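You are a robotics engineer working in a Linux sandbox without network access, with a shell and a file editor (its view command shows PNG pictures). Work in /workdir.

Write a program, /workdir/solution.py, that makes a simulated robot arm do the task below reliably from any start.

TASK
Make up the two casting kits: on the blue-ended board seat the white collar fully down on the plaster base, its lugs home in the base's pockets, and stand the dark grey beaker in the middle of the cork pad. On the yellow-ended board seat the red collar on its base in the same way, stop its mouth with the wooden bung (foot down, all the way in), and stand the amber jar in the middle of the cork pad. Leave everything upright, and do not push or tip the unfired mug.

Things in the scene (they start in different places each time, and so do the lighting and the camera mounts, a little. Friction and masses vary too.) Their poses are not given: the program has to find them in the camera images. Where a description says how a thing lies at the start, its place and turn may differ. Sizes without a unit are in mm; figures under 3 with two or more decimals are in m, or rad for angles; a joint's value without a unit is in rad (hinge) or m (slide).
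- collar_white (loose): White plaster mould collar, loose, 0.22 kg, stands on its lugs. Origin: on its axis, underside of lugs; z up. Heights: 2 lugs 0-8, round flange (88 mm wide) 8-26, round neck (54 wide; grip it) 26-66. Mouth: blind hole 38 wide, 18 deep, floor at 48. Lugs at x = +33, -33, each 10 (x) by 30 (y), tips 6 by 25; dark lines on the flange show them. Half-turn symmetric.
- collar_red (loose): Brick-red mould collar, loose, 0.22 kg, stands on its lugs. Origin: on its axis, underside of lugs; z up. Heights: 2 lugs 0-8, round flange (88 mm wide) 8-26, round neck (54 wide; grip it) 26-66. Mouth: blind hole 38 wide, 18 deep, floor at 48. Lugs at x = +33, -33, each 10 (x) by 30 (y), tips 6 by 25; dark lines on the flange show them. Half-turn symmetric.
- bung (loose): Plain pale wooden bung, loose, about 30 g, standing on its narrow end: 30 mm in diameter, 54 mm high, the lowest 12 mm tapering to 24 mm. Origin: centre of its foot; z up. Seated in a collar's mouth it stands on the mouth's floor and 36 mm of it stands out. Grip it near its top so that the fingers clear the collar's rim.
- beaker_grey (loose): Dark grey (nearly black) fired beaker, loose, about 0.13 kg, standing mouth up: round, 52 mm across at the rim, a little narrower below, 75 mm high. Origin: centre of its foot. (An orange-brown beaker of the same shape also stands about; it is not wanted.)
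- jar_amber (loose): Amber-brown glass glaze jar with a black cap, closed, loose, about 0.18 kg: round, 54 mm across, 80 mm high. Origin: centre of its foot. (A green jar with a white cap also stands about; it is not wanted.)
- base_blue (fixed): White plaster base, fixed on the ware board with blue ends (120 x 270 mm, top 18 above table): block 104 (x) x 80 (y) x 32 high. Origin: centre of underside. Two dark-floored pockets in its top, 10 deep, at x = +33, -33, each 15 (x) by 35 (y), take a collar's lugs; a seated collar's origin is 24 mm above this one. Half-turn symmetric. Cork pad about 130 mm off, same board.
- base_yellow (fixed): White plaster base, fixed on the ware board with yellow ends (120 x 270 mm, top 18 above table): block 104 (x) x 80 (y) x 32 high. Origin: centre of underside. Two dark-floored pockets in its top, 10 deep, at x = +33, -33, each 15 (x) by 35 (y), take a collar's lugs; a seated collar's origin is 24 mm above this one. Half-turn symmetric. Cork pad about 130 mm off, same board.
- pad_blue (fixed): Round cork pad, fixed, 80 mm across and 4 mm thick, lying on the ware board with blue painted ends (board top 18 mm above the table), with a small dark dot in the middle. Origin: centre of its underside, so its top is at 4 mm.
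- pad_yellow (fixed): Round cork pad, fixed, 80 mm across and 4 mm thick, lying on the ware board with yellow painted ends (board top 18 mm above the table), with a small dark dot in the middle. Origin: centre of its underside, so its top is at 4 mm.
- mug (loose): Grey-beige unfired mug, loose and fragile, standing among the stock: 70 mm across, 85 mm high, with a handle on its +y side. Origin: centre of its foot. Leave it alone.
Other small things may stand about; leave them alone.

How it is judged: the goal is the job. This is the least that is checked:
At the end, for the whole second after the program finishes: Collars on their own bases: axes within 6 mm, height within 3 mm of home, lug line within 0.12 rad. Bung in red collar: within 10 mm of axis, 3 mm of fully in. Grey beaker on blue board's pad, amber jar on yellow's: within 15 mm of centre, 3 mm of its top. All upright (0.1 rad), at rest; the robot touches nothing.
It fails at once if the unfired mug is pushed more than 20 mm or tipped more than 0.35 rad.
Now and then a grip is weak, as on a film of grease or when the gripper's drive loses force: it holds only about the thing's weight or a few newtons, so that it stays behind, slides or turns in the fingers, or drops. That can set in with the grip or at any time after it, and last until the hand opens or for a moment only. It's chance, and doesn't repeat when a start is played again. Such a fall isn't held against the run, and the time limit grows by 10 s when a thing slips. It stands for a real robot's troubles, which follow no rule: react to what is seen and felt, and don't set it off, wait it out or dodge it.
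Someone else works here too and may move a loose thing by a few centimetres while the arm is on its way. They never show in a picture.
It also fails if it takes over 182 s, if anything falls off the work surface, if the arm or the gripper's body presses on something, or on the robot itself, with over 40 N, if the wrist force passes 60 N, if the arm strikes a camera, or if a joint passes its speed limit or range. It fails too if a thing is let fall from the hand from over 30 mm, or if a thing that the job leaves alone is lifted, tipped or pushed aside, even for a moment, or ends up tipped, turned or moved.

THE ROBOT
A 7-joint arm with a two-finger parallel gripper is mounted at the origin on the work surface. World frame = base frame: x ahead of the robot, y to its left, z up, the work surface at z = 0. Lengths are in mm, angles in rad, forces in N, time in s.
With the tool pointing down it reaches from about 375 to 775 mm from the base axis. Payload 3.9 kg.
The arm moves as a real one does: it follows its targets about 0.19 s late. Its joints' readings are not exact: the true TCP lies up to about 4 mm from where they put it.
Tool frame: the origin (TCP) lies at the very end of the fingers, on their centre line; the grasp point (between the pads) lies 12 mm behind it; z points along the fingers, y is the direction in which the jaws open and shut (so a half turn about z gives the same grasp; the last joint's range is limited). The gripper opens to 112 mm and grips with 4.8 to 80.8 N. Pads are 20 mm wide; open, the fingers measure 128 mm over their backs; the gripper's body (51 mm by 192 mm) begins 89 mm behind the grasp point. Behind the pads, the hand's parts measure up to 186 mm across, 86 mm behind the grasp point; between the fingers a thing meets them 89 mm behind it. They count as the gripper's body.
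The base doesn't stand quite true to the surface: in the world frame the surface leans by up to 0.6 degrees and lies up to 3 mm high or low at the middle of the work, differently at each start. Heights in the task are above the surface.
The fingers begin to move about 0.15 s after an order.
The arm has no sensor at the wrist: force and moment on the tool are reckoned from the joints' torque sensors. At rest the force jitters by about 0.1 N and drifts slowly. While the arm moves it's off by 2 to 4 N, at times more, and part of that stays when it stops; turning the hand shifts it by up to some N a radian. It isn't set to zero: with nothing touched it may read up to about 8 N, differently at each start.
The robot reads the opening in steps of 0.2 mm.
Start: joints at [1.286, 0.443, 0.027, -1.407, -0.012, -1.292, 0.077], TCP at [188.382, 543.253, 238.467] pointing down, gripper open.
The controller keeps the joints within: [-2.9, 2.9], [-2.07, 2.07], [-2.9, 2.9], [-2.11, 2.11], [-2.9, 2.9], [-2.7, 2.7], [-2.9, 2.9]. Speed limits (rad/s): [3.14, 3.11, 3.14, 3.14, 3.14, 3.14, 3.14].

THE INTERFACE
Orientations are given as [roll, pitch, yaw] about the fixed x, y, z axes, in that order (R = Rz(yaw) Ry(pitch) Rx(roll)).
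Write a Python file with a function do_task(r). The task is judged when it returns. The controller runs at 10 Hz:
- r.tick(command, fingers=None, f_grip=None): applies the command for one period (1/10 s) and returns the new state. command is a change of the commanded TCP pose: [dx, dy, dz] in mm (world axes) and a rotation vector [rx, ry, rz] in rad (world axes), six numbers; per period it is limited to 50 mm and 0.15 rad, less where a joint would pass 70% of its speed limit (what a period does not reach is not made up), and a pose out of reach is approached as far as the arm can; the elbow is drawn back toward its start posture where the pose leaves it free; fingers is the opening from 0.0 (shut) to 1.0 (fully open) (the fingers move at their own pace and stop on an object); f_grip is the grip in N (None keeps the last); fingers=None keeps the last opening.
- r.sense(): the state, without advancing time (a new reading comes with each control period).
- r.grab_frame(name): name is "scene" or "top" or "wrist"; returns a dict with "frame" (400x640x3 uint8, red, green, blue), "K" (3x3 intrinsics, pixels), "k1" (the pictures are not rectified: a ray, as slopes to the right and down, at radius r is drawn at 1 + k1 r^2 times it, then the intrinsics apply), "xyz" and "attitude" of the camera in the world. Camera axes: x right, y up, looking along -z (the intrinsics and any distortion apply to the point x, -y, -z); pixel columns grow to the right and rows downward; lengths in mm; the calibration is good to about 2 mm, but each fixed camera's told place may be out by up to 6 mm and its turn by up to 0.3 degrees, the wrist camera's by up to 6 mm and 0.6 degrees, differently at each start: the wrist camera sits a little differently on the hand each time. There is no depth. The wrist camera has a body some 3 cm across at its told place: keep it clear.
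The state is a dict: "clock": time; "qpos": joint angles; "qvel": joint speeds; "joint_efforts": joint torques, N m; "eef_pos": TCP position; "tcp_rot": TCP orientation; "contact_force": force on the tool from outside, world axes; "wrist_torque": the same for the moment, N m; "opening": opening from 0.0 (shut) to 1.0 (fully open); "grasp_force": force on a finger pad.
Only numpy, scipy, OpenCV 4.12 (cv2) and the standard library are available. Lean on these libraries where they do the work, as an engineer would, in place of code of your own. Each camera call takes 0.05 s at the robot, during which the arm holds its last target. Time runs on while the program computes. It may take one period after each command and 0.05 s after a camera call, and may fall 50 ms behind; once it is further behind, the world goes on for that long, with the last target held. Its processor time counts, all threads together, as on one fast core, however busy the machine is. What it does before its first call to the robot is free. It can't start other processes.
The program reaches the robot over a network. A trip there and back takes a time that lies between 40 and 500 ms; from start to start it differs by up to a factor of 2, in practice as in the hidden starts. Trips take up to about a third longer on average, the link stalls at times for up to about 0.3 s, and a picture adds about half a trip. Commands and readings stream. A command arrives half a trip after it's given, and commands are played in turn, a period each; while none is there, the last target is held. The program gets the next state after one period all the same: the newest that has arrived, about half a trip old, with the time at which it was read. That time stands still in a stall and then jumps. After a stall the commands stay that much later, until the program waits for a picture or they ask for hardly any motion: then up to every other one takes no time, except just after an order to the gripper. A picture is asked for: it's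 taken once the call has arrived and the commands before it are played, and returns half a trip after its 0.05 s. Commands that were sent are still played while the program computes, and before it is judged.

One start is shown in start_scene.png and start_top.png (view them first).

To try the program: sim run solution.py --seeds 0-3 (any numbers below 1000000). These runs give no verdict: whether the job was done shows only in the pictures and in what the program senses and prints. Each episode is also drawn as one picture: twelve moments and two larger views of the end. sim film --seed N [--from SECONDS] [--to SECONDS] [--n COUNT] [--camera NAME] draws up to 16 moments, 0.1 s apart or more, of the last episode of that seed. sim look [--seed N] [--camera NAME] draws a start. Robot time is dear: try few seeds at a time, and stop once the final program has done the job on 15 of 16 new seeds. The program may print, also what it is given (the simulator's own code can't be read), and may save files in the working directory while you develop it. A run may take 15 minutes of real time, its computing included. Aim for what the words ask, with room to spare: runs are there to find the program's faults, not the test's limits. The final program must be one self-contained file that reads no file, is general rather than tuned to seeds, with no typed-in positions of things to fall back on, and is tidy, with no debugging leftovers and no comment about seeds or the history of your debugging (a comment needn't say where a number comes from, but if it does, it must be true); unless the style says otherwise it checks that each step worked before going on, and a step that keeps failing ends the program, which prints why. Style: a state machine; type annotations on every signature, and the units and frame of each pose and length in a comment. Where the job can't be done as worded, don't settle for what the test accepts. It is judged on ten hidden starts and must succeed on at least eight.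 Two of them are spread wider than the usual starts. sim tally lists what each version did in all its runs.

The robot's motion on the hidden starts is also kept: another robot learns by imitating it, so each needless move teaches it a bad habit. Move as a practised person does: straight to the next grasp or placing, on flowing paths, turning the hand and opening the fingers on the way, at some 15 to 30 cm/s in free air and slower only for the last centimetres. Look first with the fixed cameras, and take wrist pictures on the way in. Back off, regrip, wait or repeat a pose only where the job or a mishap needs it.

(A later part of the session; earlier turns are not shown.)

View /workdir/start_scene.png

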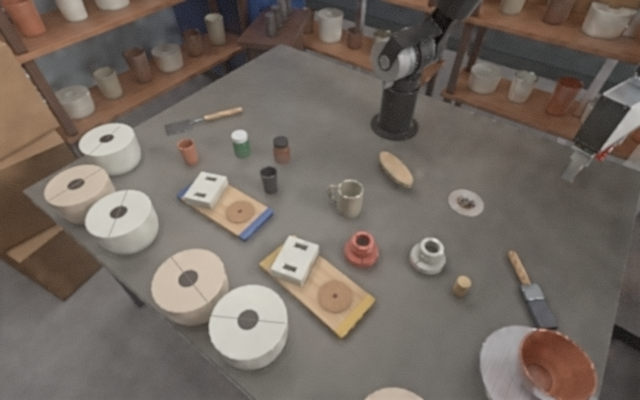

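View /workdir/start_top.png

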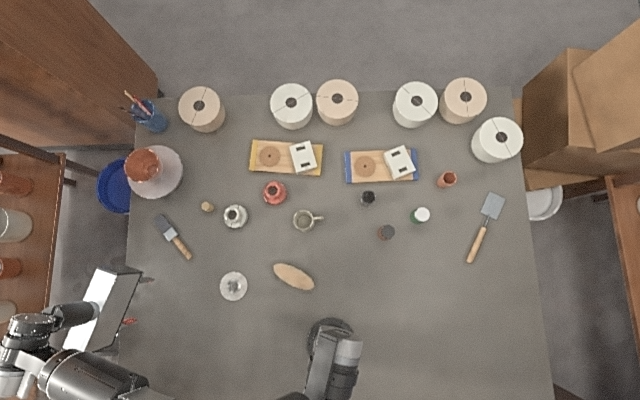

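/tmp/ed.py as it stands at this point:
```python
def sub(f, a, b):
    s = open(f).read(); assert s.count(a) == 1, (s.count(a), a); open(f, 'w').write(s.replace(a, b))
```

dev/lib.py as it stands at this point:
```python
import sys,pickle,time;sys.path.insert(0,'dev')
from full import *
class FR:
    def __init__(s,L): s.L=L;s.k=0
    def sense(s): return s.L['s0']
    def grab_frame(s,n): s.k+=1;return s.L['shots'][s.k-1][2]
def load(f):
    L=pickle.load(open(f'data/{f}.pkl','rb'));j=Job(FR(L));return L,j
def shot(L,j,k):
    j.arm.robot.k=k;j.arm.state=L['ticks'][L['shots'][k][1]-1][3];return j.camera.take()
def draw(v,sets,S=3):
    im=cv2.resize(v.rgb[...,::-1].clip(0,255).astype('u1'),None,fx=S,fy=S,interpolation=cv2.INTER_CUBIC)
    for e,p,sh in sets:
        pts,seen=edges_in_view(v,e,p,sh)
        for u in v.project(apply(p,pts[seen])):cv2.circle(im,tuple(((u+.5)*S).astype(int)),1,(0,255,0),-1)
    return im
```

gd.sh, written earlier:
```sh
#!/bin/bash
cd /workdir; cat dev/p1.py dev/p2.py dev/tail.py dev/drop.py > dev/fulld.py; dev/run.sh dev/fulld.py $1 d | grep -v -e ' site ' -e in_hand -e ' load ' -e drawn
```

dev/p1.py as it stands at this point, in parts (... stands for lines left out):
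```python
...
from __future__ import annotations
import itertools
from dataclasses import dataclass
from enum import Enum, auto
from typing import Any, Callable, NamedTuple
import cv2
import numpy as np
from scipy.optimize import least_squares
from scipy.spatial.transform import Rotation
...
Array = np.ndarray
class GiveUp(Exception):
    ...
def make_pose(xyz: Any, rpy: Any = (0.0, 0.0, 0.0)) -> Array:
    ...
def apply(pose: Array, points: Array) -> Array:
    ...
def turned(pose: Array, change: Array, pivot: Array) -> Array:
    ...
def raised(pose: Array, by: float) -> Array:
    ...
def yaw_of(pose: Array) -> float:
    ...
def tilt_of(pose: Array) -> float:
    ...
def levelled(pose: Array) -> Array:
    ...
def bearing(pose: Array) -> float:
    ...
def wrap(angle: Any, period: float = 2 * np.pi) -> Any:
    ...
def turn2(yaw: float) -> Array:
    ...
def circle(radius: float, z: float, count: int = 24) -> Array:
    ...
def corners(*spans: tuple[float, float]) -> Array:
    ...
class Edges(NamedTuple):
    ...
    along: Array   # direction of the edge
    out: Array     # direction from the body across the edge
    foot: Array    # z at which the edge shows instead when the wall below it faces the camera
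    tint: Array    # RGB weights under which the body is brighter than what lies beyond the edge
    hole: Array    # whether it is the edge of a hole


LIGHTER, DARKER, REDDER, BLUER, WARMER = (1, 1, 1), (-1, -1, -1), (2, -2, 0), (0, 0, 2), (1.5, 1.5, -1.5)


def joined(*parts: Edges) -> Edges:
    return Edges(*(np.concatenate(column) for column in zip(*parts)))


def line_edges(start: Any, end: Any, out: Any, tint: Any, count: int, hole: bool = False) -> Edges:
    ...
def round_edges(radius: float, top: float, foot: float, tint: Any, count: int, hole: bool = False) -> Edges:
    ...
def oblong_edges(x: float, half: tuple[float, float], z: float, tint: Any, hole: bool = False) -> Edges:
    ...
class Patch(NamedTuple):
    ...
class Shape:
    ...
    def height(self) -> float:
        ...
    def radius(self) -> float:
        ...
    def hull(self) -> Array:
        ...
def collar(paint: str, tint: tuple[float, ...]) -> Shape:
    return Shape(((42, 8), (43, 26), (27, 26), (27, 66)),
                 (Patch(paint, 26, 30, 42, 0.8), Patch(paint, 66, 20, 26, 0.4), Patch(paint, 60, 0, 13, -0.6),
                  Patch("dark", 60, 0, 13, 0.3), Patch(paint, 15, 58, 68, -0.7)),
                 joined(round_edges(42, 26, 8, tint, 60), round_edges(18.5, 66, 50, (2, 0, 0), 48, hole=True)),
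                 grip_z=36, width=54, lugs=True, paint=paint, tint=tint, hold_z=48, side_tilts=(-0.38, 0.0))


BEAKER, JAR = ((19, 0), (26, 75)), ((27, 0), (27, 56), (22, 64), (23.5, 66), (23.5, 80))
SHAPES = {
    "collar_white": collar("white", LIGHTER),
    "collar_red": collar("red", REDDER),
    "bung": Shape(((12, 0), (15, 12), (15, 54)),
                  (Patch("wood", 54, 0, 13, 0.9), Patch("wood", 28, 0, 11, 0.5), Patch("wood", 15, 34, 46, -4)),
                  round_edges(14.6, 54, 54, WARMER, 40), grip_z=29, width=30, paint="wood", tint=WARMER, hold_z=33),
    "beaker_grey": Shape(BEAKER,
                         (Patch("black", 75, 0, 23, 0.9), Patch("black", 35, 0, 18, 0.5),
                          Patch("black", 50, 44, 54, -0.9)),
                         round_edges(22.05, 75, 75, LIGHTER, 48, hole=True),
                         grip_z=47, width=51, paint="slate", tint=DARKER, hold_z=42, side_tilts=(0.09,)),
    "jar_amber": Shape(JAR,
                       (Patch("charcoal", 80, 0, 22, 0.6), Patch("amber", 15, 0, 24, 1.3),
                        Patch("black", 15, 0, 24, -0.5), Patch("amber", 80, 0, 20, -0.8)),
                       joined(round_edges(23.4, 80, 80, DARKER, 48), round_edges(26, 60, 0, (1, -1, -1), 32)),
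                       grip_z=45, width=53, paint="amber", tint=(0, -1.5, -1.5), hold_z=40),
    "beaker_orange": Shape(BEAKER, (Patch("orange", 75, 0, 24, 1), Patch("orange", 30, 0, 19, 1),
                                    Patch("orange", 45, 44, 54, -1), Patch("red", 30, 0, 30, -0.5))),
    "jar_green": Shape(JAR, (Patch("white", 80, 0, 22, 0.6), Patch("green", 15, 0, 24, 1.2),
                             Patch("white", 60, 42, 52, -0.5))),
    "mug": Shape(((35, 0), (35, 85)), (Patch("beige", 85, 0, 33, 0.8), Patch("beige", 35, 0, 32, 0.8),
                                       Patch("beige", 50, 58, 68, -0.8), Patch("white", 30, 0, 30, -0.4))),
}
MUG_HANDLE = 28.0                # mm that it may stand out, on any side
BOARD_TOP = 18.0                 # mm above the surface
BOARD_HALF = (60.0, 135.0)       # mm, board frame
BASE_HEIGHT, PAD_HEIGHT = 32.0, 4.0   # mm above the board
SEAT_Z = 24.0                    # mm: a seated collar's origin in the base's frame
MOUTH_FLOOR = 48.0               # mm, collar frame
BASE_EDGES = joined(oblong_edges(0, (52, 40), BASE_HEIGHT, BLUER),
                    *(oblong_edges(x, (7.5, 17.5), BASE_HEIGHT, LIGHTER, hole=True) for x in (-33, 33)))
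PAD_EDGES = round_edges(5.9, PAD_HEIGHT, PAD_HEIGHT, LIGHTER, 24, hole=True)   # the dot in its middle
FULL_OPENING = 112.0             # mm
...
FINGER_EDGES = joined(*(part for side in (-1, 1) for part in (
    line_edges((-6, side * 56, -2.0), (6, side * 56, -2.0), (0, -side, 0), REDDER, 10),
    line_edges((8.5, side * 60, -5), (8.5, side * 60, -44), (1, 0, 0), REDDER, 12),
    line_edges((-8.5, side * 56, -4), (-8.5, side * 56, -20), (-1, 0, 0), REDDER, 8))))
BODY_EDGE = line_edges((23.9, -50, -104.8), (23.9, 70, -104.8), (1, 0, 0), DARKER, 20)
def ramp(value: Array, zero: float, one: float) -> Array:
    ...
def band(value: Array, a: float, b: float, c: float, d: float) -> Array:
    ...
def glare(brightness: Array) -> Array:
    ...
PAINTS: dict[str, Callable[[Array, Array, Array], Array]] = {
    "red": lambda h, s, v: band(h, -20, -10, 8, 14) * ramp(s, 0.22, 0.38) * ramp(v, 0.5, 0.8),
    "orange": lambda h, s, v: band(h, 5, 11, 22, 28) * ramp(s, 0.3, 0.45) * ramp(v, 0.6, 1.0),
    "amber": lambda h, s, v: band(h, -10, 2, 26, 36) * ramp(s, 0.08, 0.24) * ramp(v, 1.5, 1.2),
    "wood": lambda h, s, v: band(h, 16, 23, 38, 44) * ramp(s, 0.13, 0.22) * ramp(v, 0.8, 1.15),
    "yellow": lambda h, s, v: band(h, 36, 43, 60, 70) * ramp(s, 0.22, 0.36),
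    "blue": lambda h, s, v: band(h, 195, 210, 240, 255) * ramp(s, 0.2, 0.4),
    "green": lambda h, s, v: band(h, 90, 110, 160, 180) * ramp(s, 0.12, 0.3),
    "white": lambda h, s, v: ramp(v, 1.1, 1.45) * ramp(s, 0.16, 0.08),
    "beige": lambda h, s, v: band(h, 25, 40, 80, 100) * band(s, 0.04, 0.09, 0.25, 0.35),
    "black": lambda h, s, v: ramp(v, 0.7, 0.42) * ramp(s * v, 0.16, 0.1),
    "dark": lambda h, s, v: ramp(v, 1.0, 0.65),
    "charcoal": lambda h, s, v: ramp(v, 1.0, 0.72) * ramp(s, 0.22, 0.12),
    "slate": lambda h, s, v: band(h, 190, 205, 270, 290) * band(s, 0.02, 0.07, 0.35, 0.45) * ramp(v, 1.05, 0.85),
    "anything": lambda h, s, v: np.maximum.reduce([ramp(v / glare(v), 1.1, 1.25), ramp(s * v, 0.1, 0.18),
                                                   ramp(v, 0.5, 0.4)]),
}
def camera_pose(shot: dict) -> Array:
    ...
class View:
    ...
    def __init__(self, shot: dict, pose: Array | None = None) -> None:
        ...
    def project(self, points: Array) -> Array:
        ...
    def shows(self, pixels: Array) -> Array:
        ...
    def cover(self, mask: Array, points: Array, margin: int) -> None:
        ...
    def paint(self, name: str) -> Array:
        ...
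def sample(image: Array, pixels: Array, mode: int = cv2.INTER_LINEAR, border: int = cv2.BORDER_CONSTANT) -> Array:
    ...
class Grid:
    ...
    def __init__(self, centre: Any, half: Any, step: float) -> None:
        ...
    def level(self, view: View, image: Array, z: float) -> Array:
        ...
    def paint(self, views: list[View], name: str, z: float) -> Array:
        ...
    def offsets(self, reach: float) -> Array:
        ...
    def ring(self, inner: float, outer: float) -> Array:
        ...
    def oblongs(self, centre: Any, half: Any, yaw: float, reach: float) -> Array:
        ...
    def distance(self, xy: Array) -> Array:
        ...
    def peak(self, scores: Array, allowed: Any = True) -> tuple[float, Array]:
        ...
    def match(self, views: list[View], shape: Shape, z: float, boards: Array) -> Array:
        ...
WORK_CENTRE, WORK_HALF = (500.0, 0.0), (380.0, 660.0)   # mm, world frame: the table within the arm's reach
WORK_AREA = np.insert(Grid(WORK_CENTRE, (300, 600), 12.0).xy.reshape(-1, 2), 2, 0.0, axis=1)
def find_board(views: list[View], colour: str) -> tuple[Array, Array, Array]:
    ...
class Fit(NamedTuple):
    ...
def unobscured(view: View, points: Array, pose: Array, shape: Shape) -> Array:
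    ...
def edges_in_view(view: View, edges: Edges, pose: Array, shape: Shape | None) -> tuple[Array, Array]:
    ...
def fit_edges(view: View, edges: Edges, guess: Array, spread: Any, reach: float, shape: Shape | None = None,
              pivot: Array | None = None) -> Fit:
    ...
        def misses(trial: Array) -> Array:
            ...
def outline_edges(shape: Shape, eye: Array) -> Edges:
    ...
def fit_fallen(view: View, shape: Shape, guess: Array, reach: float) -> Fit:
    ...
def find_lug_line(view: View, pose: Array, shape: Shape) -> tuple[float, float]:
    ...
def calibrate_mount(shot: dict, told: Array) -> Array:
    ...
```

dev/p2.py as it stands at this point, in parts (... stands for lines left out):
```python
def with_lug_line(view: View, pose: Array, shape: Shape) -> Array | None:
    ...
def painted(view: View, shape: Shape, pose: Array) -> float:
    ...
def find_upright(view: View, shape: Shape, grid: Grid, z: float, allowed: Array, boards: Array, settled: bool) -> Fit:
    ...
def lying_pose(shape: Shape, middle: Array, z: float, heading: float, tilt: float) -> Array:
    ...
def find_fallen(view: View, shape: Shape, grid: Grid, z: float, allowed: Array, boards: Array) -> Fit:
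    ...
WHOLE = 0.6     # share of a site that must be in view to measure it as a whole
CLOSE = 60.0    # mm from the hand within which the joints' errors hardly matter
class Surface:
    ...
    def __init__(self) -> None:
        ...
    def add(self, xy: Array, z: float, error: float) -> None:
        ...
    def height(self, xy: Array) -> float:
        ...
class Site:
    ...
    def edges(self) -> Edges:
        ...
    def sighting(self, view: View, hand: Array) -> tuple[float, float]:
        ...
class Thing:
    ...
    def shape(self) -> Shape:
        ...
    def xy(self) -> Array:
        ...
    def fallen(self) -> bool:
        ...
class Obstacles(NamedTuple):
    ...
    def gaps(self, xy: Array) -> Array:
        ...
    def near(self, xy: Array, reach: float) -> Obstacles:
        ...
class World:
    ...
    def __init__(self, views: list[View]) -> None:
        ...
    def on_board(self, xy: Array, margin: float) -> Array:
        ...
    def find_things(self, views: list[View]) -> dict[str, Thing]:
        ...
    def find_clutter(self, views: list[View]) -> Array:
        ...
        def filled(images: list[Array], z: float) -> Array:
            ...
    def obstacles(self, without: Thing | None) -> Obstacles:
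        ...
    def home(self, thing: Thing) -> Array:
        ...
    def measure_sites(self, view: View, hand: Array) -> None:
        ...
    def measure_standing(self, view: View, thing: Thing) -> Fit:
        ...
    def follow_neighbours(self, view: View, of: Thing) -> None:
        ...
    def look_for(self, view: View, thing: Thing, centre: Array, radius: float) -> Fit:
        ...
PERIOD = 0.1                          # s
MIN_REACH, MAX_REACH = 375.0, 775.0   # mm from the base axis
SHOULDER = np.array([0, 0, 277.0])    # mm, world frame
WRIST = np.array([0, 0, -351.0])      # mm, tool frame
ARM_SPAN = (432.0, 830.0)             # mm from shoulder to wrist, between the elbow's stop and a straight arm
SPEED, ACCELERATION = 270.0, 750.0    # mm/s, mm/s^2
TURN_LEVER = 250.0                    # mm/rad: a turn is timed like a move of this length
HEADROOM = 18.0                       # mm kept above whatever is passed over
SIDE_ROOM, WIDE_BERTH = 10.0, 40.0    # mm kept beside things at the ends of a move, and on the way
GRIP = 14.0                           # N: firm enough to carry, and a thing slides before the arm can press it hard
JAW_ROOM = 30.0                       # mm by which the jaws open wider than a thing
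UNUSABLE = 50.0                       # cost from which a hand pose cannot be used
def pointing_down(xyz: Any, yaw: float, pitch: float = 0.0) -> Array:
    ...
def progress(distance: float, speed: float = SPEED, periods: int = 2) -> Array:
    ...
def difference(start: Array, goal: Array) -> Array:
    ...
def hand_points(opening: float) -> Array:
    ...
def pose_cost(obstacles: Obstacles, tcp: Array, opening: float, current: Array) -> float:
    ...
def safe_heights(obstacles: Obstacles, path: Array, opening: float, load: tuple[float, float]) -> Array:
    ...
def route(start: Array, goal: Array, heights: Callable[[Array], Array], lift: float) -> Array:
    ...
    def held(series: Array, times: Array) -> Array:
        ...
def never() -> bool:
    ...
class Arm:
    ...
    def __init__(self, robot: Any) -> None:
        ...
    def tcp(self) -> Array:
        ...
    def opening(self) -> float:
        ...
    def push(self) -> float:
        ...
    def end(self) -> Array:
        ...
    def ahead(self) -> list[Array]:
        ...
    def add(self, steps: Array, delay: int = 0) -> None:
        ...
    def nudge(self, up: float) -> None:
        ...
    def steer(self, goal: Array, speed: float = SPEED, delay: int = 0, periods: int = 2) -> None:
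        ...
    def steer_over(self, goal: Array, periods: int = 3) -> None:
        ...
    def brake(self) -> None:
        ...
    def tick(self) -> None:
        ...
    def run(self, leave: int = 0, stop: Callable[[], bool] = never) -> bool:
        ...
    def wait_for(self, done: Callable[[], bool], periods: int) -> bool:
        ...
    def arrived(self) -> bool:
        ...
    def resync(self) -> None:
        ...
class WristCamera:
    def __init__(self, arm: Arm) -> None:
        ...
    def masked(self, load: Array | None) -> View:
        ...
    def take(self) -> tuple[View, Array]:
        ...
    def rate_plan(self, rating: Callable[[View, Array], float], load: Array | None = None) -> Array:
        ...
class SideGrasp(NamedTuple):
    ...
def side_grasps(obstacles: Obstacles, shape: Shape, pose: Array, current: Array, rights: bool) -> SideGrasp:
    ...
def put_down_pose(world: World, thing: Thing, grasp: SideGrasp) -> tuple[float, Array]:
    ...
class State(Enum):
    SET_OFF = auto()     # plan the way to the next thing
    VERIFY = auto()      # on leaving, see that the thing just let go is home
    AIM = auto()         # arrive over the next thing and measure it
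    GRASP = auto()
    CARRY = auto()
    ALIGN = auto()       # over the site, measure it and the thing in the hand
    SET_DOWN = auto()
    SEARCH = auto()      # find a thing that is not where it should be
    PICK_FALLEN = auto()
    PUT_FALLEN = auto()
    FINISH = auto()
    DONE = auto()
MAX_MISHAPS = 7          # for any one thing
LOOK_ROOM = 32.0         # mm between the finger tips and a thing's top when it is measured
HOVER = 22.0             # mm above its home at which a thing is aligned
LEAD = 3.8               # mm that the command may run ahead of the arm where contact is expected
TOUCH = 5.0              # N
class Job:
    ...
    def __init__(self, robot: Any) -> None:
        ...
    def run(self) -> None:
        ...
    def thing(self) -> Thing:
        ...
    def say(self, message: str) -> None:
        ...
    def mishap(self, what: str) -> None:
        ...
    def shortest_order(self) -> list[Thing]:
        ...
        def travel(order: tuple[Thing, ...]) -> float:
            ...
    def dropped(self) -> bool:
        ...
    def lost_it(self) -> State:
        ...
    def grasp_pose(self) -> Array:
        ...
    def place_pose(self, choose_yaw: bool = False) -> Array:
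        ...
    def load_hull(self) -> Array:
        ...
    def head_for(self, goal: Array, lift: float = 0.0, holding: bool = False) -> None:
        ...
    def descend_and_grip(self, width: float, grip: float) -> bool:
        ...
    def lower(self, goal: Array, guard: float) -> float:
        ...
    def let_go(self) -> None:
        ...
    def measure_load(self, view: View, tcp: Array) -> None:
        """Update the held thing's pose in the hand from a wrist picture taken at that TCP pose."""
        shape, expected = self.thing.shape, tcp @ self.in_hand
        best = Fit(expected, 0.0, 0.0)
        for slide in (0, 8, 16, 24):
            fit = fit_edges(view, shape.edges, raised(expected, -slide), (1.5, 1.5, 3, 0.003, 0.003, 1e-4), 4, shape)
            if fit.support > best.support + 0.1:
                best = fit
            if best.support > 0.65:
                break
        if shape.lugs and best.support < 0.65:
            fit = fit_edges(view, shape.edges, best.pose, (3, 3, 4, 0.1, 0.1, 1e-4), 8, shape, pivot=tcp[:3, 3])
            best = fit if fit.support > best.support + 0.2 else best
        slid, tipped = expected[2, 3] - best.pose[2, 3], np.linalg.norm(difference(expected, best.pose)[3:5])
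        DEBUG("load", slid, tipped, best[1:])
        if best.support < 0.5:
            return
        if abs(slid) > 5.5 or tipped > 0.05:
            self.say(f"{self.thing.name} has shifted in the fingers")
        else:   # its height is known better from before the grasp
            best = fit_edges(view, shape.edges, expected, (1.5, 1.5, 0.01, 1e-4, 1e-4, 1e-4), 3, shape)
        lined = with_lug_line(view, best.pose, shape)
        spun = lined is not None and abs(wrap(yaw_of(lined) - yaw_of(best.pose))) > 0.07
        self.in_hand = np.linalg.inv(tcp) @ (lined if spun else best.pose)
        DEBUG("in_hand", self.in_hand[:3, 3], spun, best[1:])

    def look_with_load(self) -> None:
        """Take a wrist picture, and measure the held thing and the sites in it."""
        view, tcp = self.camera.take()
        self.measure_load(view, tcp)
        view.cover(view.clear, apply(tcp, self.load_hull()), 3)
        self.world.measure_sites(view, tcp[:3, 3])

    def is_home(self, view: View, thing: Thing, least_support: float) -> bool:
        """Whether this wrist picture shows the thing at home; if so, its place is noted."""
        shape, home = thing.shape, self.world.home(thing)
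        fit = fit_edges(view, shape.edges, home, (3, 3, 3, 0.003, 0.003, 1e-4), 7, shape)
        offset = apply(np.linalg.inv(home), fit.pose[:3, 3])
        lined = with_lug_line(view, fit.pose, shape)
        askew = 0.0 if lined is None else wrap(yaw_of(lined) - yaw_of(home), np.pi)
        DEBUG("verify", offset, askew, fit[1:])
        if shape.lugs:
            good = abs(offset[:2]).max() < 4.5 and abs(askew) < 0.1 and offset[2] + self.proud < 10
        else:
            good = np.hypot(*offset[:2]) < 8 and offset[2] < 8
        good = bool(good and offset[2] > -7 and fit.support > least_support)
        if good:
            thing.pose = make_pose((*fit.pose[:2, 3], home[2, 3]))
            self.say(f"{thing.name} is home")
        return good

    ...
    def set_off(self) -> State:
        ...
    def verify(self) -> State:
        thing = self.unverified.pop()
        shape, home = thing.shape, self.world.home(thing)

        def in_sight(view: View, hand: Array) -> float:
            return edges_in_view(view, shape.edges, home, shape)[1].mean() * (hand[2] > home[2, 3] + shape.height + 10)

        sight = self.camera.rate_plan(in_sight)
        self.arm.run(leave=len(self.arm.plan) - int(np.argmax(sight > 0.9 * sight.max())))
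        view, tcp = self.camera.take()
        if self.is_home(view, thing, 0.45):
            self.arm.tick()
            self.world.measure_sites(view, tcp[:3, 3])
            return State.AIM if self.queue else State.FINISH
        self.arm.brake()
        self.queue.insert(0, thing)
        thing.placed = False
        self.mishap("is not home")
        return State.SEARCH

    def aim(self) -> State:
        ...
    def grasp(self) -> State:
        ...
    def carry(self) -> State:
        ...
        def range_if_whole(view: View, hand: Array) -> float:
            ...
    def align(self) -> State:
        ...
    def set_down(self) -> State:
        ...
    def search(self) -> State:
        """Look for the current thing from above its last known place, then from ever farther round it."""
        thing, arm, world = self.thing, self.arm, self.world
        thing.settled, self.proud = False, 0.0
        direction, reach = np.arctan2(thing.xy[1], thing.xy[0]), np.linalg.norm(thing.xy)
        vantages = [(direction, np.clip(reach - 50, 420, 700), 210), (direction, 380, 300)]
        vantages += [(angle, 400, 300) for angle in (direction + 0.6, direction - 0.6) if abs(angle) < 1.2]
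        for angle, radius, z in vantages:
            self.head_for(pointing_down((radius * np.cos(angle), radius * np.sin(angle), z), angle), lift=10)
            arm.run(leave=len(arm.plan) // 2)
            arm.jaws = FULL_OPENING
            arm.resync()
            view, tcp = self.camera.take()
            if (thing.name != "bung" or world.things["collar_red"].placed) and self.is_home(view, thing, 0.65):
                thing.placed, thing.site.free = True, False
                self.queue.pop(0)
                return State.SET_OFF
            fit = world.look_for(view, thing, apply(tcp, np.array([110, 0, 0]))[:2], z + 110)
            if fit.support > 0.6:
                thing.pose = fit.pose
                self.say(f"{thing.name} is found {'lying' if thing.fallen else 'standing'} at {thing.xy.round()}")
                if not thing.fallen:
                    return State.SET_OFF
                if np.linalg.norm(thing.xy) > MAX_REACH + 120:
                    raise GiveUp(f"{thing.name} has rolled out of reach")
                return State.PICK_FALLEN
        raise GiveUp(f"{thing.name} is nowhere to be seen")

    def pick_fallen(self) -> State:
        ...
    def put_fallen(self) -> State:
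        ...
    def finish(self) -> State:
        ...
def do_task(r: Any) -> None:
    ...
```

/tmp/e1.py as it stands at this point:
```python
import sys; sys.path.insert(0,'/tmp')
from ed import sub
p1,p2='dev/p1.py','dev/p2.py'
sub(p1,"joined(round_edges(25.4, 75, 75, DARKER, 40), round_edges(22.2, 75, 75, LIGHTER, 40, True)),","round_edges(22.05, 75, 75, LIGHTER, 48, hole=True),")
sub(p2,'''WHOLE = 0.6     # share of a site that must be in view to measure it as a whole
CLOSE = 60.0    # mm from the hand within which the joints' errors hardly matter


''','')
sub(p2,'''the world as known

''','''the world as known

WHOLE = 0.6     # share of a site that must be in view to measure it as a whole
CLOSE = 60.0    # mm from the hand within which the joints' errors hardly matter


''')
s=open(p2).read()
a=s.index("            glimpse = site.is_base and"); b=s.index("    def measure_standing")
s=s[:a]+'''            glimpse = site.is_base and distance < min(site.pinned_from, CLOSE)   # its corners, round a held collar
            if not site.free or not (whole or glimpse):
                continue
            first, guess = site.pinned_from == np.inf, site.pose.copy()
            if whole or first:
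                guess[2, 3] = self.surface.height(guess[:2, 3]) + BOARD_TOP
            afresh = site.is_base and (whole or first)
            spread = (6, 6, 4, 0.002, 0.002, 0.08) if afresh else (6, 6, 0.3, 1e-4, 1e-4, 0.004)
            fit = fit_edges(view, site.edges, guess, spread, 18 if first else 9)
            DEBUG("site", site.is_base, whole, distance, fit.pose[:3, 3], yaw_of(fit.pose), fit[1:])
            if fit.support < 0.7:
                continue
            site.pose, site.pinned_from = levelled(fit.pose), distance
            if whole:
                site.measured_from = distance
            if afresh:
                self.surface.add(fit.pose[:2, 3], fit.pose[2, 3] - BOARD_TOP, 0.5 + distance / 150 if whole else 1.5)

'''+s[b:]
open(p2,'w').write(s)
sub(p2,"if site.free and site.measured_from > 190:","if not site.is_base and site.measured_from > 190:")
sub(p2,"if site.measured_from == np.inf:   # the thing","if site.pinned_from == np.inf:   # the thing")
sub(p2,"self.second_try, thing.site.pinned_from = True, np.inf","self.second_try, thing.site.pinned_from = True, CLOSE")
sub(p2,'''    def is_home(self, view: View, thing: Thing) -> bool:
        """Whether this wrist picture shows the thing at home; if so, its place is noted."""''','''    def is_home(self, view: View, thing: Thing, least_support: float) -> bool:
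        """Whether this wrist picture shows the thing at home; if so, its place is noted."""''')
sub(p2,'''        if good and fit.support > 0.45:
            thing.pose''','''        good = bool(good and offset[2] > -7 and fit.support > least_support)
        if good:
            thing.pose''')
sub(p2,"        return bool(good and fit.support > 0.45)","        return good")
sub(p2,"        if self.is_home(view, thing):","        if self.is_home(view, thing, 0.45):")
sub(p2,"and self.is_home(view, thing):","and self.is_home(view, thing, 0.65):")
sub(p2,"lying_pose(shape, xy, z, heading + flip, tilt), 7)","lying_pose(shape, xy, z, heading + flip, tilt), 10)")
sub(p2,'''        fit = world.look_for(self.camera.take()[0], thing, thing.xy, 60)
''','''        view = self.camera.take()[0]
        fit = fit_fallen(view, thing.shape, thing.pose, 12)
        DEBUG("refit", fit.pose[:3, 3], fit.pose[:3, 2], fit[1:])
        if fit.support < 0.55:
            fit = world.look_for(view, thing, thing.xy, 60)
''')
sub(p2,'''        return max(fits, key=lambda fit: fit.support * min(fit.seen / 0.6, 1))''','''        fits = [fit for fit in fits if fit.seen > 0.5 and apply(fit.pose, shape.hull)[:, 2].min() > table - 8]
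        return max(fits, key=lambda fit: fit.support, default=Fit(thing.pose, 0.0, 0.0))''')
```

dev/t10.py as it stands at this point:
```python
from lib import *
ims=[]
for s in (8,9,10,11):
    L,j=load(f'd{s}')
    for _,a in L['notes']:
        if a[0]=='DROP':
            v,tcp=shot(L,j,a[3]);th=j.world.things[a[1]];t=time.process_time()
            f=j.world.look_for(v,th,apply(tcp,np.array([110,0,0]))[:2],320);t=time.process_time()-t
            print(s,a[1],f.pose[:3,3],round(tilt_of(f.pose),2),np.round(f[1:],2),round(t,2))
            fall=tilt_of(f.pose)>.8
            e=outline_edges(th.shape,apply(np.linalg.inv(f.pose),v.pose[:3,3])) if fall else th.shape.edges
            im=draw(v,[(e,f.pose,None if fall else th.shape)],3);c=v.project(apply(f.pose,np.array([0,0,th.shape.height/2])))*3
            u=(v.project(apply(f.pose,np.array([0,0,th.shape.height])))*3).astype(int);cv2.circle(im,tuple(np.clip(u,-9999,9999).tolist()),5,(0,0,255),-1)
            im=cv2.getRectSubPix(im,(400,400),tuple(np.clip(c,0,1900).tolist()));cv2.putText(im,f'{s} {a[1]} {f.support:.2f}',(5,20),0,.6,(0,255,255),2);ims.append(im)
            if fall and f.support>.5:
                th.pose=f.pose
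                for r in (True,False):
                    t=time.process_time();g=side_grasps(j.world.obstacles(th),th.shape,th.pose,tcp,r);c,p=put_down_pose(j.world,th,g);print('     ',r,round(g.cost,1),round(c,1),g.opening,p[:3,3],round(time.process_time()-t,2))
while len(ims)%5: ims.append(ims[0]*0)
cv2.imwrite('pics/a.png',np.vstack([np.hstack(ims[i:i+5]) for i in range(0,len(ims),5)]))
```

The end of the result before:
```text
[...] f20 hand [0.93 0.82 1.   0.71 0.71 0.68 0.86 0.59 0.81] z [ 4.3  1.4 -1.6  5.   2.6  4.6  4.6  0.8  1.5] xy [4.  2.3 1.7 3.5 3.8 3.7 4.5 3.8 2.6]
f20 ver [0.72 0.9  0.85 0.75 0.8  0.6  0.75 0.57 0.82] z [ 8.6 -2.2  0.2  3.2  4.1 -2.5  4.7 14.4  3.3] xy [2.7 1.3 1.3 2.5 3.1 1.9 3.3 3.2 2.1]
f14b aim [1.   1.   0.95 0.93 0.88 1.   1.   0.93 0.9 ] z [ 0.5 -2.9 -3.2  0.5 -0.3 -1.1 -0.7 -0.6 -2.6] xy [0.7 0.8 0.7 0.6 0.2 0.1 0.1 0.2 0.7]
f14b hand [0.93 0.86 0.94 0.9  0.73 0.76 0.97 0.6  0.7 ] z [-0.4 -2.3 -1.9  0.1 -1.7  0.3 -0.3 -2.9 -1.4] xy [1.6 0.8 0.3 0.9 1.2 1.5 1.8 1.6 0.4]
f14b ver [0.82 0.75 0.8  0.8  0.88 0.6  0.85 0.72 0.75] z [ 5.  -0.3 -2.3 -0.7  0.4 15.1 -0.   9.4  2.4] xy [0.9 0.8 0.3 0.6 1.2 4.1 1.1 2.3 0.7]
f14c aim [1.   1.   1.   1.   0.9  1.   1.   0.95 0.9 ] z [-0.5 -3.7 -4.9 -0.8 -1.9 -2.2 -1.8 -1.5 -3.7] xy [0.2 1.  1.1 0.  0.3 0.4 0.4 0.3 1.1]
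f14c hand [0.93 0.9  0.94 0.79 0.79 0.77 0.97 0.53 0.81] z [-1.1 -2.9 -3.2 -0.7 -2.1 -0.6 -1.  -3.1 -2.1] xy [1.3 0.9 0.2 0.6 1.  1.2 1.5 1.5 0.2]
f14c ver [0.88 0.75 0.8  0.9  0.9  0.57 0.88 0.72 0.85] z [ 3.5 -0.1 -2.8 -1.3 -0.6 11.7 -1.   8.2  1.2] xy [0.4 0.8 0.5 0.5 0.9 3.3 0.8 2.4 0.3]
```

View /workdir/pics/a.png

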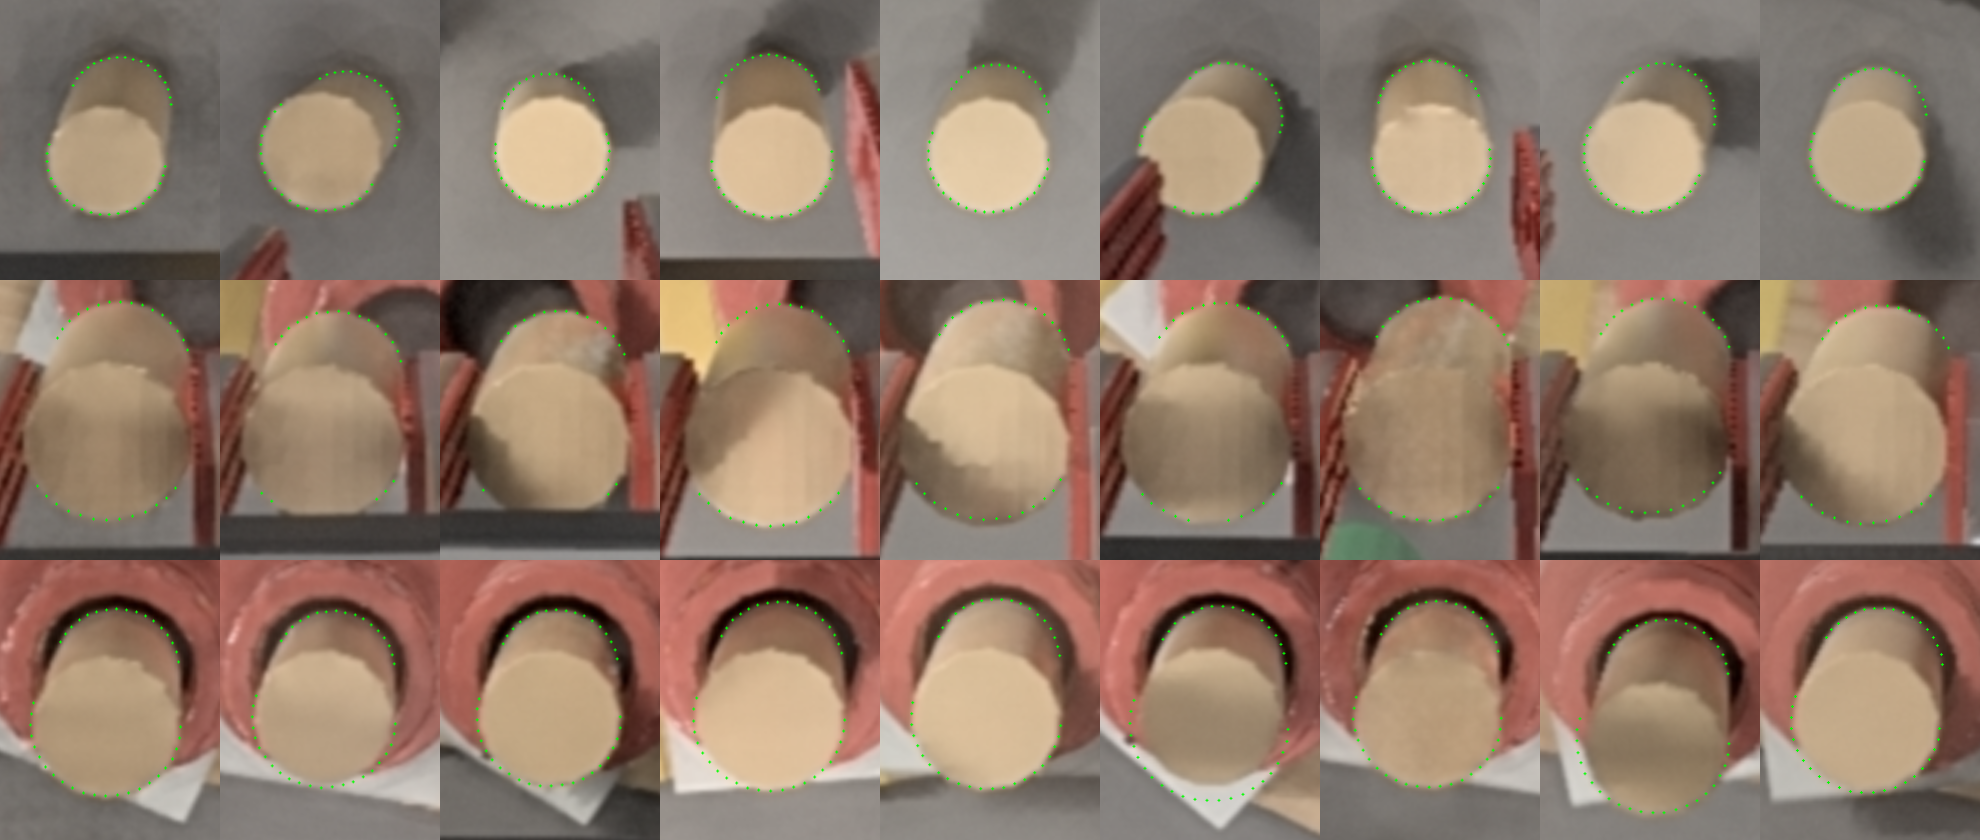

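```bash
cd /workdir && sed -i 's/^M=dict.*/M=dict(a=round_edges(14.8,54,14,(0,4,-4),40),b=round_edges(14.8,54,14,(0,5,-4.5),40),c=round_edges(14.9,54,14,(0,6,-6),40),d=round_edges(14.7,54,14,(0,5,-4.5),40))/' dev/t13.py && python3 dev/t13.py b
```

```text
a aim [1.   0.97 0.97 1.   0.97 1.   1.   1.   0.95] z [-0.6 -1.6 -2.5 -0.8 -0.9 -0.2 -0.8 -1.1 -1.3] xy [0.3 0.3 0.7 0.2 0.2 0.2 0.3 0.3 0.4]
a hand [1.   1.   0.89 0.93 1.   1.   0.97 0.9  0.93] z [-0.8 -1.6 -2.6 -0.8  0.7 -0.3 -0.6  0.1 -0.9] xy [1.4 0.5 0.4 0.7 1.6 1.2 1.5 1.9 0.4]
a ver [0.97 0.95 0.95 1.   0.97 1.   0.97 0.9  0.97] z [ 3.7 -3.3  0.2  0.1 -1.9 -0.  -1.9  6.2 -0.7] xy [0.5 1.1 0.8 1.3 0.1 1.7 0.2 3.2 0.7]
b aim [1.   1.   1.   1.   0.95 1.   1.   1.   0.93] z [ 0.5 -2.8 -3.4 -0.4 -0.8 -2.1 -0.9 -0.3 -2.4] xy [0.7 0.8 0.8 0.2 0.2 0.3 0.1 0.1 0.7]
b hand [1.   0.95 0.94 0.93 0.93 0.92 0.97 0.83 0.93] z [-0.7 -2.3 -1.7 -0.1 -0.7  0.  -0.3 -1.9 -1.7] xy [1.5 0.8 0.3 0.9 1.4 1.4 1.8 1.8 0.4]
b ver [0.95 0.9  1.   0.97 0.95 0.97 0.97 0.75 0.97] z [ 4.3 -2.  -2.2 -0.5  0.4 -3.5 -0.3  8.   0.6] xy [0.8 0.9 0.2 0.9 1.2 0.9 1.  2.6 0.4]
c aim [1.   0.97 0.97 1.   0.97 1.   1.   1.   0.95] z [-0.9 -3.6 -3.5 -1.1 -0.4 -0.8 -0.8 -1.6 -2.5] xy [0.2 0.8 0.8 0.3 0.1 0.2 0.2 0.4 0.8]
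c hand [1.   1.   1.   0.93 1.   1.   1.   0.93 0.93] z [-1.6 -2.6 -2.8 -1.2  0.2 -1.3 -0.9 -0.4 -0.3] xy [1.1 0.6 0.4 0.7 1.4 0.9 1.4 1.7 0.6]
c ver [0.95 0.97 0.97 0.95 1.   1.   1.   0.9  0.97] z [ 3.7 -3.5 -0.5 -0.4 -2.3 -0.6 -2.9  4.4 -1.4] xy [0.4 1.3 0.6 1.1 0.2 1.5 0.2 3.5 0.9]
d aim [1.   1.   1.   1.   0.95 1.   1.   1.   0.93] z [ 1.3 -1.5 -2.3  0.5 -0.3 -0.6  0.   0.  -1. ] xy [1.  0.4 0.5 0.5 0.2 0.2 0.2 0.2 0.3]
d hand [0.97 0.95 0.94 0.93 0.93 0.85 0.97 0.86 0.96] z [ 0.1 -1.6 -2.3  0.6  0.1  0.5 -0.1 -1.3 -0.9] xy [1.8 0.8 0.3 1.1 1.7 1.6 1.9 2.1 0.7]
d ver [0.9  0.9  1.   0.97 0.95 0.97 0.95 0.75 1.  ] z [ 5.7 -2.3 -1.3  0.6  1.2 -2.8  0.7  8.3  1.2] xy [1.3 0.8 0.4 1.2 1.5 1.1 1.4 2.6 0.6]
```

```bash
cd /workdir && cat > /tmp/e2.py <<'EOF'
import sys; sys.path.insert(0,'/tmp')
from ed import sub
p1,p2='dev/p1.py','dev/p2.py'
sub(p1,"LIGHTER, DARKER, REDDER, BLUER, WARMER = (1, 1, 1), (-1, -1, -1), (2, -2, 0), (0, 0, 2), (1.5, 1.5, -1.5)","LIGHTER, DARKER, REDDER, BLUER, YELLOWER = (1, 1, 1), (-1, -1, -1), (2, -2, 0), (0, 0, 2), (0, 4, -4)")
sub(p1,'''round_edges(14.6, 54, 54, WARMER, 40), grip_z=29, width=30, paint="wood", tint=WARMER, hold_z=33),''','''round_edges(14.8, 54, 14, YELLOWER, 40),
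                  grip_z=29, width=30, paint="wood", tint=YELLOWER, hold_z=33),''')
sub(p2,"thing: Thing, least_support: float) -> bool","thing: Thing) -> bool")
sub(p2,"fit.support > least_support","fit.support > 0.6")
sub(p2,"self.is_home(view, thing, 0.45)","self.is_home(view, thing)")
sub(p2,"self.is_home(view, thing, 0.65)","self.is_home(view, thing)")
sub(p2,'''        if shape.lugs and best.support < 0.65:
            fit = fit_edges(view, shape.edges, best.pose, (3, 3, 4, 0.1, 0.1, 1e-4), 8, shape, pivot=tcp[:3, 3])
''','''        if best.support < 0.65:   # it may be held off centre, or have turned
            lean = 0.1 if shape.lugs else 0.003
            fit = fit_edges(view, shape.edges, best.pose, (6, 6, 4, lean, lean, 1e-4), 22, shape, pivot=tcp[:3, 3])
''')
sub(p2,'''            best = fit_edges(view, shape.edges, expected, (1.5, 1.5, 0.01, 1e-4, 1e-4, 1e-4), 3, shape)
''','''            expected[:2, 3] = best.pose[:2, 3]
            best = fit_edges(view, shape.edges, expected, (1.5, 1.5, 0.01, 1e-4, 1e-4, 1e-4), 4, shape)
''')
EOF
python3 /tmp/e2.py; cat dev/p1.py dev/p2.py dev/tail.py > dev/full.py; sed -i "s/^from lib import \*/from lib import */" dev/t10.py; python3 dev/t10.py | grep -v -e look_for -e '^      '; dev/gd.sh 20-23
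```

```text
8 beaker_grey [545.86 189.18  17.84] 1.5 [1.   0.73] 0.18
8 collar_white [604.1  378.8    5.32] 0.25 [1.   0.99] 0.83
8 collar_red [486.35 113.8   48.47] 1.93 [0.94 0.86] 0.29
8 jar_amber [ 736.77 -102.22   46.01] 1.58 [1.   0.31] 0.4
8 bung [ 633.71 -201.5     1.43] 0.0 [1.   0.22] 0.12
9 collar_red [485.64 329.35  46.46] 1.88 [1.   0.79] 0.31
9 bung [590.82 396.41  11.13] 1.48 [1.   0.96] 0.16
9 beaker_grey [745.35  12.48  18.99] 1.49 [0.72 0.67] 0.45
9 collar_white [ 564.93 -249.1    -0.91] 0.01 [1.   0.94] 0.95
9 jar_amber [ 533.83 -471.68   24.82] 1.6 [1.   0.88] 0.36
10 beaker_grey [478.74 306.29  18.43] 1.47 [0.85 0.89] 0.18
10 jar_amber [639.72 313.2   44.47] 1.57 [0.77 0.34] 0.47
10 collar_white [ 547.64 -204.47    0.66] 0.01 [0.9  0.98] 0.86
10 collar_red [569.01  30.27   5.94] 0.02 [1.  0.9] 0.59
10 bung [556.4  333.71   3.63] 0.0 [0.85 0.38] 0.25
11 jar_amber [531.24  32.03  -1.74] 0.0 [0.64 0.9 ] 0.28
11 collar_red [ 621.95 -140.42   47.56] 0.01 [1.   0.96] 0.56
11 collar_white [ 527.65 -206.47    1.41] 0.21 [0.85 0.95] 0.78
11 beaker_grey [498.28 192.63  13.02] 1.48 [1.  0.8] 0.21
seed 20: ran (50.32 s, 1.02 s of it while the program computed)
  peaks (forces smoothed over 0.04 s; joint_speed as a share of its limit): {'wrist_N': 28.34, 'joint_speed': 0.37}; upsets: ['collar_white was moved 26 mm at 1.9 s']
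  printed:
             aim collar_white [424. 296.   0.] [404.06 319.98  -0.21] [0.9  0.98] 0.005
             grasp 54.225 14.077 [-0.15  0.82  0.82]
             touch 1.384 [ 562.69 -179.56   83.96] [ 4.71 -8.14  4.84] -1.788 20
             verify [ 0.49  0.8  -0.46] 0.007 [0.85 0.83]
     10.1 s  collar_white is home
             aim collar_red [ 532. -464.    0.] [ 534.85 -461.06    3.58] [1.   0.98] 0.003
             grasp 53.514 14.204 [0.09 0.25 0.59]
       (forced drop of collar_red )
     14.2 s  collar_red slipped out of the fingers
             verify [0. 0. 0.] 0.0 [0. 0.]
             look_for [(1.0, 0.98), (0.0, 0.0), (1.0, 0.98), (1.0, 0.98), (1.0, 0.26)]
     15.6 s  collar_red is found standing at [ 548. -275.]
             aim collar_red [ 548.85 -276.57   22.37] [ 549.16 -276.88   22.09] [0.91 0.97] 0.063
             grasp 53.751 14.199 [0.14 0.35 0.44]
             touch -4.906 [644.25 161.01  79.35] [ 7.52 -5.69  5.54] -2.152 28
             verify [-0.32  0.79 -4.95] 0.001 [0.87 1.  ]
     25.4 s  collar_red is home
             aim beaker_grey [608. 368.   0.] [605.59 372.55   1.3 ] [0.88 0.86] 0.001
             grasp 49.489 13.82 [-0.42 -0.11  0.63]
             touch 1.643 [ 561.32 -313.69   75.55] [ 6.64 -0.47  5.12] -1.711 14
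             verify [-0.88  0.45  0.18] 0.0 [1.   0.98]
     33.6 s  beaker_grey is home
             aim bung [ 432. -240.    0.] [ 433.33 -236.4     2.02] [1. 1.] 0.0
             grasp 29.599 14.202 [0.11 0.89 0.01]
             touch -3.714 [642.94 161.6  121.1 ] [ 6.65 -2.83 10.02] 0.493 22
             verify [-0.85  0.51 -4.01] -0.0 [1.   0.93]
     42.0 s  bung is home
             aim jar_amber [512. -56.   0.] [514.39 -52.23   2.96] [0.68 0.93] 0.001
             grasp 51.383 14.091 [ 0.31 -1.34  1.28]
       (forced drop of jar_amber )
             touch 19.872 [658.63  34.01  92.54] [ 0.92 -5.95 29.6 ] -1.778 7
             verify [ 1.49 -2.02 -0.95] 0.0 [0.79 0.97]
     47.3 s  jar_amber is home
             verify [-0.24  1.87 -2.15] -0.012 [0.87 0.8 ]
     48.7 s  collar_white is home
     49.0 s  both kits are made up
seed 21: ran (90.86 s, 2.42 s of it while the program computed)
  peaks (forces smoothed over 0.04 s; joint_speed as a share of its limit): {'wrist_N': 26.28, 'joint_speed': 0.36}
  printed:
             aim collar_white [548. 388.   0.] [547.22 387.68  -0.45] [0.89 0.98] 0.005
             grasp 53.988 13.996 [0.36 0.34 0.59]
             touch -0.252 [620.52 128.19  79.48] [-2.51  0.12  5.94] -3.763 26
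             verify [ 0.07  0.05 -1.53] 0.011 [0.92 0.84]
      9.6 s  collar_white is home
             aim beaker_grey [492. 116.   0.] [484.84 113.51  -0.41] [0.75 0.81] 0.0
             grasp 49.489 13.878 [0.53 0.24 1.42]
       (forced drop of beaker_grey )
             touch 24.125 [607.48   3.29  95.5 ] [-0.94 -1.51  0.17] -0.294 5
     13.9 s  beaker_grey slipped out of the fingers
             verify [2.82 3.71 1.8 ] -0.0 [1.   0.23]
             look_for [(0.85, 0.61), (0.77, 0.4), (0.77, 0.57), (0.73, 0.74), (0.0, 0.0)]
     15.2 s  beaker_grey is found standing at [699. -33.]
             aim beaker_grey [699.22 -32.68  37.69] [744.93 -43.3   42.32] [1.   0.54] 0.0
     16.5 s  beaker_grey is not where it was expected
             verify [ 1.37 -5.56 -2.44] 0.0 [1.   0.33]
             look_for [(1.0, 0.52), (1.0, 0.76), (0.0, 0.0), (0.0, 0.0), (0.0, 0.0)]
     17.7 s  beaker_grey is found lying at [735. -20.]
             refit [697.84 -14.99  20.74] [ 0.99 -0.16  0.06] [1.   0.75]
             side True 159.782 inf [731.09 -20.4   14.36] 75 [ 0.99 -0.16  0.06]
             side False 0.046 4.045 [739.23 -21.73  11.08] 75 [ 0.99 -0.16  0.06]
             grasp 48.305 19.557 [ 0.16 -1.    0.93]
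             touch -0.371 [481.52 230.55  13.37] [-2.3  -2.85  3.06] -2.308 26
     29.3 s  beaker_grey had to be moved to a free spot
             refit [464.36 268.74  27.15] [ 0.42 -0.91 -0.06] [1.  0.8]
             side True 1.926 0.794 [479.01 236.96  14.79] 75 [ 0.42 -0.91 -0.06]
             grasp 48.542 19.581 [-0.45  0.26  0.65]
             touch 2.753 [439.   228.94  37.78] [-2.77 -0.58  3.41] -2.985 28
     44.7 s  beaker_grey had to be stood up
             aim beaker_grey [445.   235.    -0.13] [447.16 237.05   2.02] [1.   0.85] 0.0
             grasp 50.436 13.906 [-0.15  1.51  1.24]
             touch 1.528 [606.84   2.89  72.87] [-1.99  1.17  8.3 ] -0.915 15
             verify [-0.03  0.24  1.62] 0.0 [1.  0.9]
     53.1 s  beaker_grey is home
             aim collar_red [652. 272.   0.] [650.18 274.62   0.1 ] [0.93 0.97] 0.002
             grasp 53.751 14.0 [0.12 1.   0.94]
             touch -0.155 [ 597.7  -177.42   82.25] [-1.76  1.72  2.74] -2.308 24
             verify [-0.46  0.04 -1.33] -0.005 [0.9  0.99]
     62.2 s  collar_red is home
             aim jar_amber [ 424. -116.    0.] [ 424.52 -118.17    4.06] [0.76 0.9 ] 0.013
             grasp 51.62 14.345 [-0.1   0.46  0.98]
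       (forced drop of jar_amber )
     66.2 s  jar_amber slipped out of the fingers
             verify [-4.4   2.18  1.44] 0.0 [0.78 0.26]
             look_for [(0.53, 0.62), (0.0, 0.0), (0.53, 0.57), (0.55, 0.45), (0.84, 0.47)]
     67.4 s  jar_amber is found standing at [599. -28.]
             aim jar_amber [599.05 -27.61  21.08] [612.71 -54.37  22.1 ] [0.79 0.32] 0.0
     69.9 s  jar_amber is not where it was expected
             verify [ 2.07 -1.03  2.42] 0.0 [0.59 0.04]
             look_for [(0.64, 0.82), (0.77, 0.28), (0.64, 0.8), (0.47, 0.24), (0.78, 0.55)]
     72.0 s  jar_amber is found standing at [ 499. -183.]
             aim jar_amber [ 498.48 -182.95   -3.28] [ 499.8 -179.8    4.3] [0.79 0.95] 0.009
             grasp 51.62 13.985 [0.4  0.77 0.78]
             touch 1.404 [ 588.   -304.61   72.95] [-1.94  0.39  4.39] -2.407 15
             verify [-0.91  0.25  0.11] -0.0 [0.79 0.95]
     79.2 s  jar_amber is home
             aim bung [ 460. -312.    0.] [ 458.83 -317.73    2.73] [1.   0.97] 0.0
             grasp 29.362 13.997 [ 0.    0.4  -0.16]
             touch -1.653 [ 597.55 -176.89  120.65] [-2.15  0.69  5.25] -0.68 21
             verify [ 0.93 -0.38 -0.67] -0.0 [1.   0.85]
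     86.3 s  bung is home
             verify [-1.02 -0.56 -1.62] 0.011 [0.92 0.8 ]
     87.3 s  collar_red is home
             verify [-0.59 -0.77 -1.08] 0.026 [0.89 0.84]
     89.1 s  collar_white is home
     89.5 s  both kits are made up
seed 22: stopped at 29.63 s: the force at the wrist passed 60 N (29.63 s, 1.77 s of it while the program computed)
  peaks (forces smoothed over 0.04 s; joint_speed as a share of its limit): {'wrist_N': 60.41, 'joint_speed': 0.38}
  printed:
             aim beaker_grey [416. 224.   0.] [414.2  221.67  -2.56] [0.79 0.92] 0.0
             grasp 50.91 13.867 [0.3  0.43 1.05]
             touch -0.632 [665.74 -84.37  68.54] [-4.78  2.4  10.43] -3.626 16
             verify [-0.3   0.33 -0.49] 0.0 [1.  0.9]
      9.0 s  beaker_grey is home
             aim collar_white [ 412. -264.    0.] [ 422.15 -267.35    0.13] [0.79 0.98] 0.011
             grasp 53.751 13.994 [0.68 0.95 0.65]
             touch 3.911 [ 667.79 -219.07   81.85] [ 1.36 -2.19 -0.48] -6.242 14
             verify [-0.82  0.68 -0.76] -0.012 [0.85 0.79]
     15.8 s  collar_white is home
             aim jar_amber [ 572. -428.    0.] [ 607.05 -363.77   -0.34] [0.62 0.28] 0.001
     17.0 s  jar_amber is not where it was expected
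             verify [-0.  0.  0.] 0.0 [0. 0.]
             look_for [(0.56, 0.16), (0.83, 0.29), (0.84, 0.19), (0.66, 0.17), (0.0, 0.0)]
             verify [-0.  0.  0.] 0.0 [0. 0.]
             look_for [(0.35, 0.43), (0.67, 0.46), (0.34, 0.52), (0.33, 0.54), (0.7, 0.18)]
             verify [-0.  0.  0.] 0.0 [0. 0.]
             look_for [(0.6, 0.65), (0.82, 0.57), (0.7, 0.23), (0.54, 0.14), (0.0, 0.0)]
     23.5 s  jar_amber is found standing at [475. 362.]
             aim jar_amber [474.61 362.45  -5.84] [476.49 358.29  -0.45] [0.79 0.87] 0.004
             grasp 51.857 14.075 [-0.91 -0.71  0.29]
       (forced drop of jar_amber )
seed 23: ran (50.91 s, 0.98 s of it while the program computed)
  peaks (forces smoothed over 0.04 s; joint_speed as a share of its limit): {'wrist_N': 26.83, 'joint_speed': 0.3}; upsets: ['collar_white was moved 27 mm at 27.3 s']
  printed:
             aim beaker_grey [480. 488.   0.] [473.16 491.95   1.45] [1.   0.94] 0.0
             grasp 49.489 13.909 [0.19 0.58 0.79]
       (forced drop of beaker_grey )
      4.2 s  beaker_grey slipped out of the fingers
             aim beaker_grey [473.16 491.95   1.45] [468.6  490.59  -1.52] [0.88 0.81] 0.0
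             grasp 49.726 13.838 [-0.05  0.85  0.95]
             touch -0.094 [572.42 264.59  70.63] [-4.12  0.29  5.82] -2.442 16
             verify [0.78 0.02 1.84] 0.0 [1.   0.85]
     10.3 s  beaker_grey is home
             aim collar_red [412.  92.   0.] [411.61  92.59   1.47] [0.78 1.  ] 0.0
             grasp 54.225 13.997 [0.49 0.3  1.18]
       (forced drop of collar_red )
     15.1 s  collar_red has shifted in the fingers
             touch 6.963 [ 703.68 -136.29  110.19] [-12.88  -6.24  11.39] 3.463 6
     15.9 s  collar_red touched down 7 mm high
     16.3 s  collar_red has shifted in the fingers
             touch 6.845 [ 704.15 -142.68  110.79] [-10.29  -3.23   3.76] -3.144 15
             verify [-1.08  4.11  3.26] 0.158 [0.83 0.51]
     18.5 s  collar_red is not home
             verify [-2.25  4.93  3.83] 0.262 [1.   0.56]
             look_for [(0.89, 0.97), (0.0, 0.0), (0.89, 0.97), (0.89, 0.97), (1.0, 0.27)]
     20.2 s  collar_red is found standing at [ 694. -126.]
             aim collar_red [ 697.88 -130.1    51.81] [ 697.98 -130.61   51.48] [0.88 1.  ] 0.176
             grasp 54.225 14.792 [ 0.51 -0.49  1.43]
             touch -2.842 [ 699.58 -132.62   82.16] [-7.03 -3.61  4.64] -3.404 26
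             verify [ 0.49 -0.25 -1.76] 0.003 [0.84 0.96]
     26.6 s  collar_red is home
             aim collar_white [ 544. -420.    0.] [ 572.74 -400.78    4.38] [0.96 0.96] 0.001
             grasp 54.225 14.108 [0.79 0.78 0.97]
             touch -1.451 [560.29 135.44  81.08] [-4.36  2.42  4.62] -1.772 23
             verify [ 0.47  0.39 -1.21] -0.001 [0.89 0.86]
     35.7 s  collar_white is home
             aim bung [452. -12.   0.] [453.34 -13.27   2.77] [1. 1.] 0.0
             grasp 29.599 14.25 [0.34 0.19 1.  ]
             touch -0.003 [ 699.42 -132.5   125.7 ] [-4.42 -1.57  9.32] -0.324 20
             verify [-0.51 -0.06 -0.72] -0.0 [1.   0.97]
     42.4 s  bung is home
             aim jar_amber [ 568. -196.    0.] [ 575.43 -193.01    5.77] [0.79 0.95] 0.003
             grasp 52.093 12.149 [0.37 0.72 0.86]
             touch 1.642 [709.23  -2.45  74.04] [-4.82 -2.72  7.75] -1.509 15
             verify [-0.67  0.28  0.47] -0.0 [0.79 0.94]
     49.2 s  jar_amber is home
     49.5 s  both kits are made up
4 run
```

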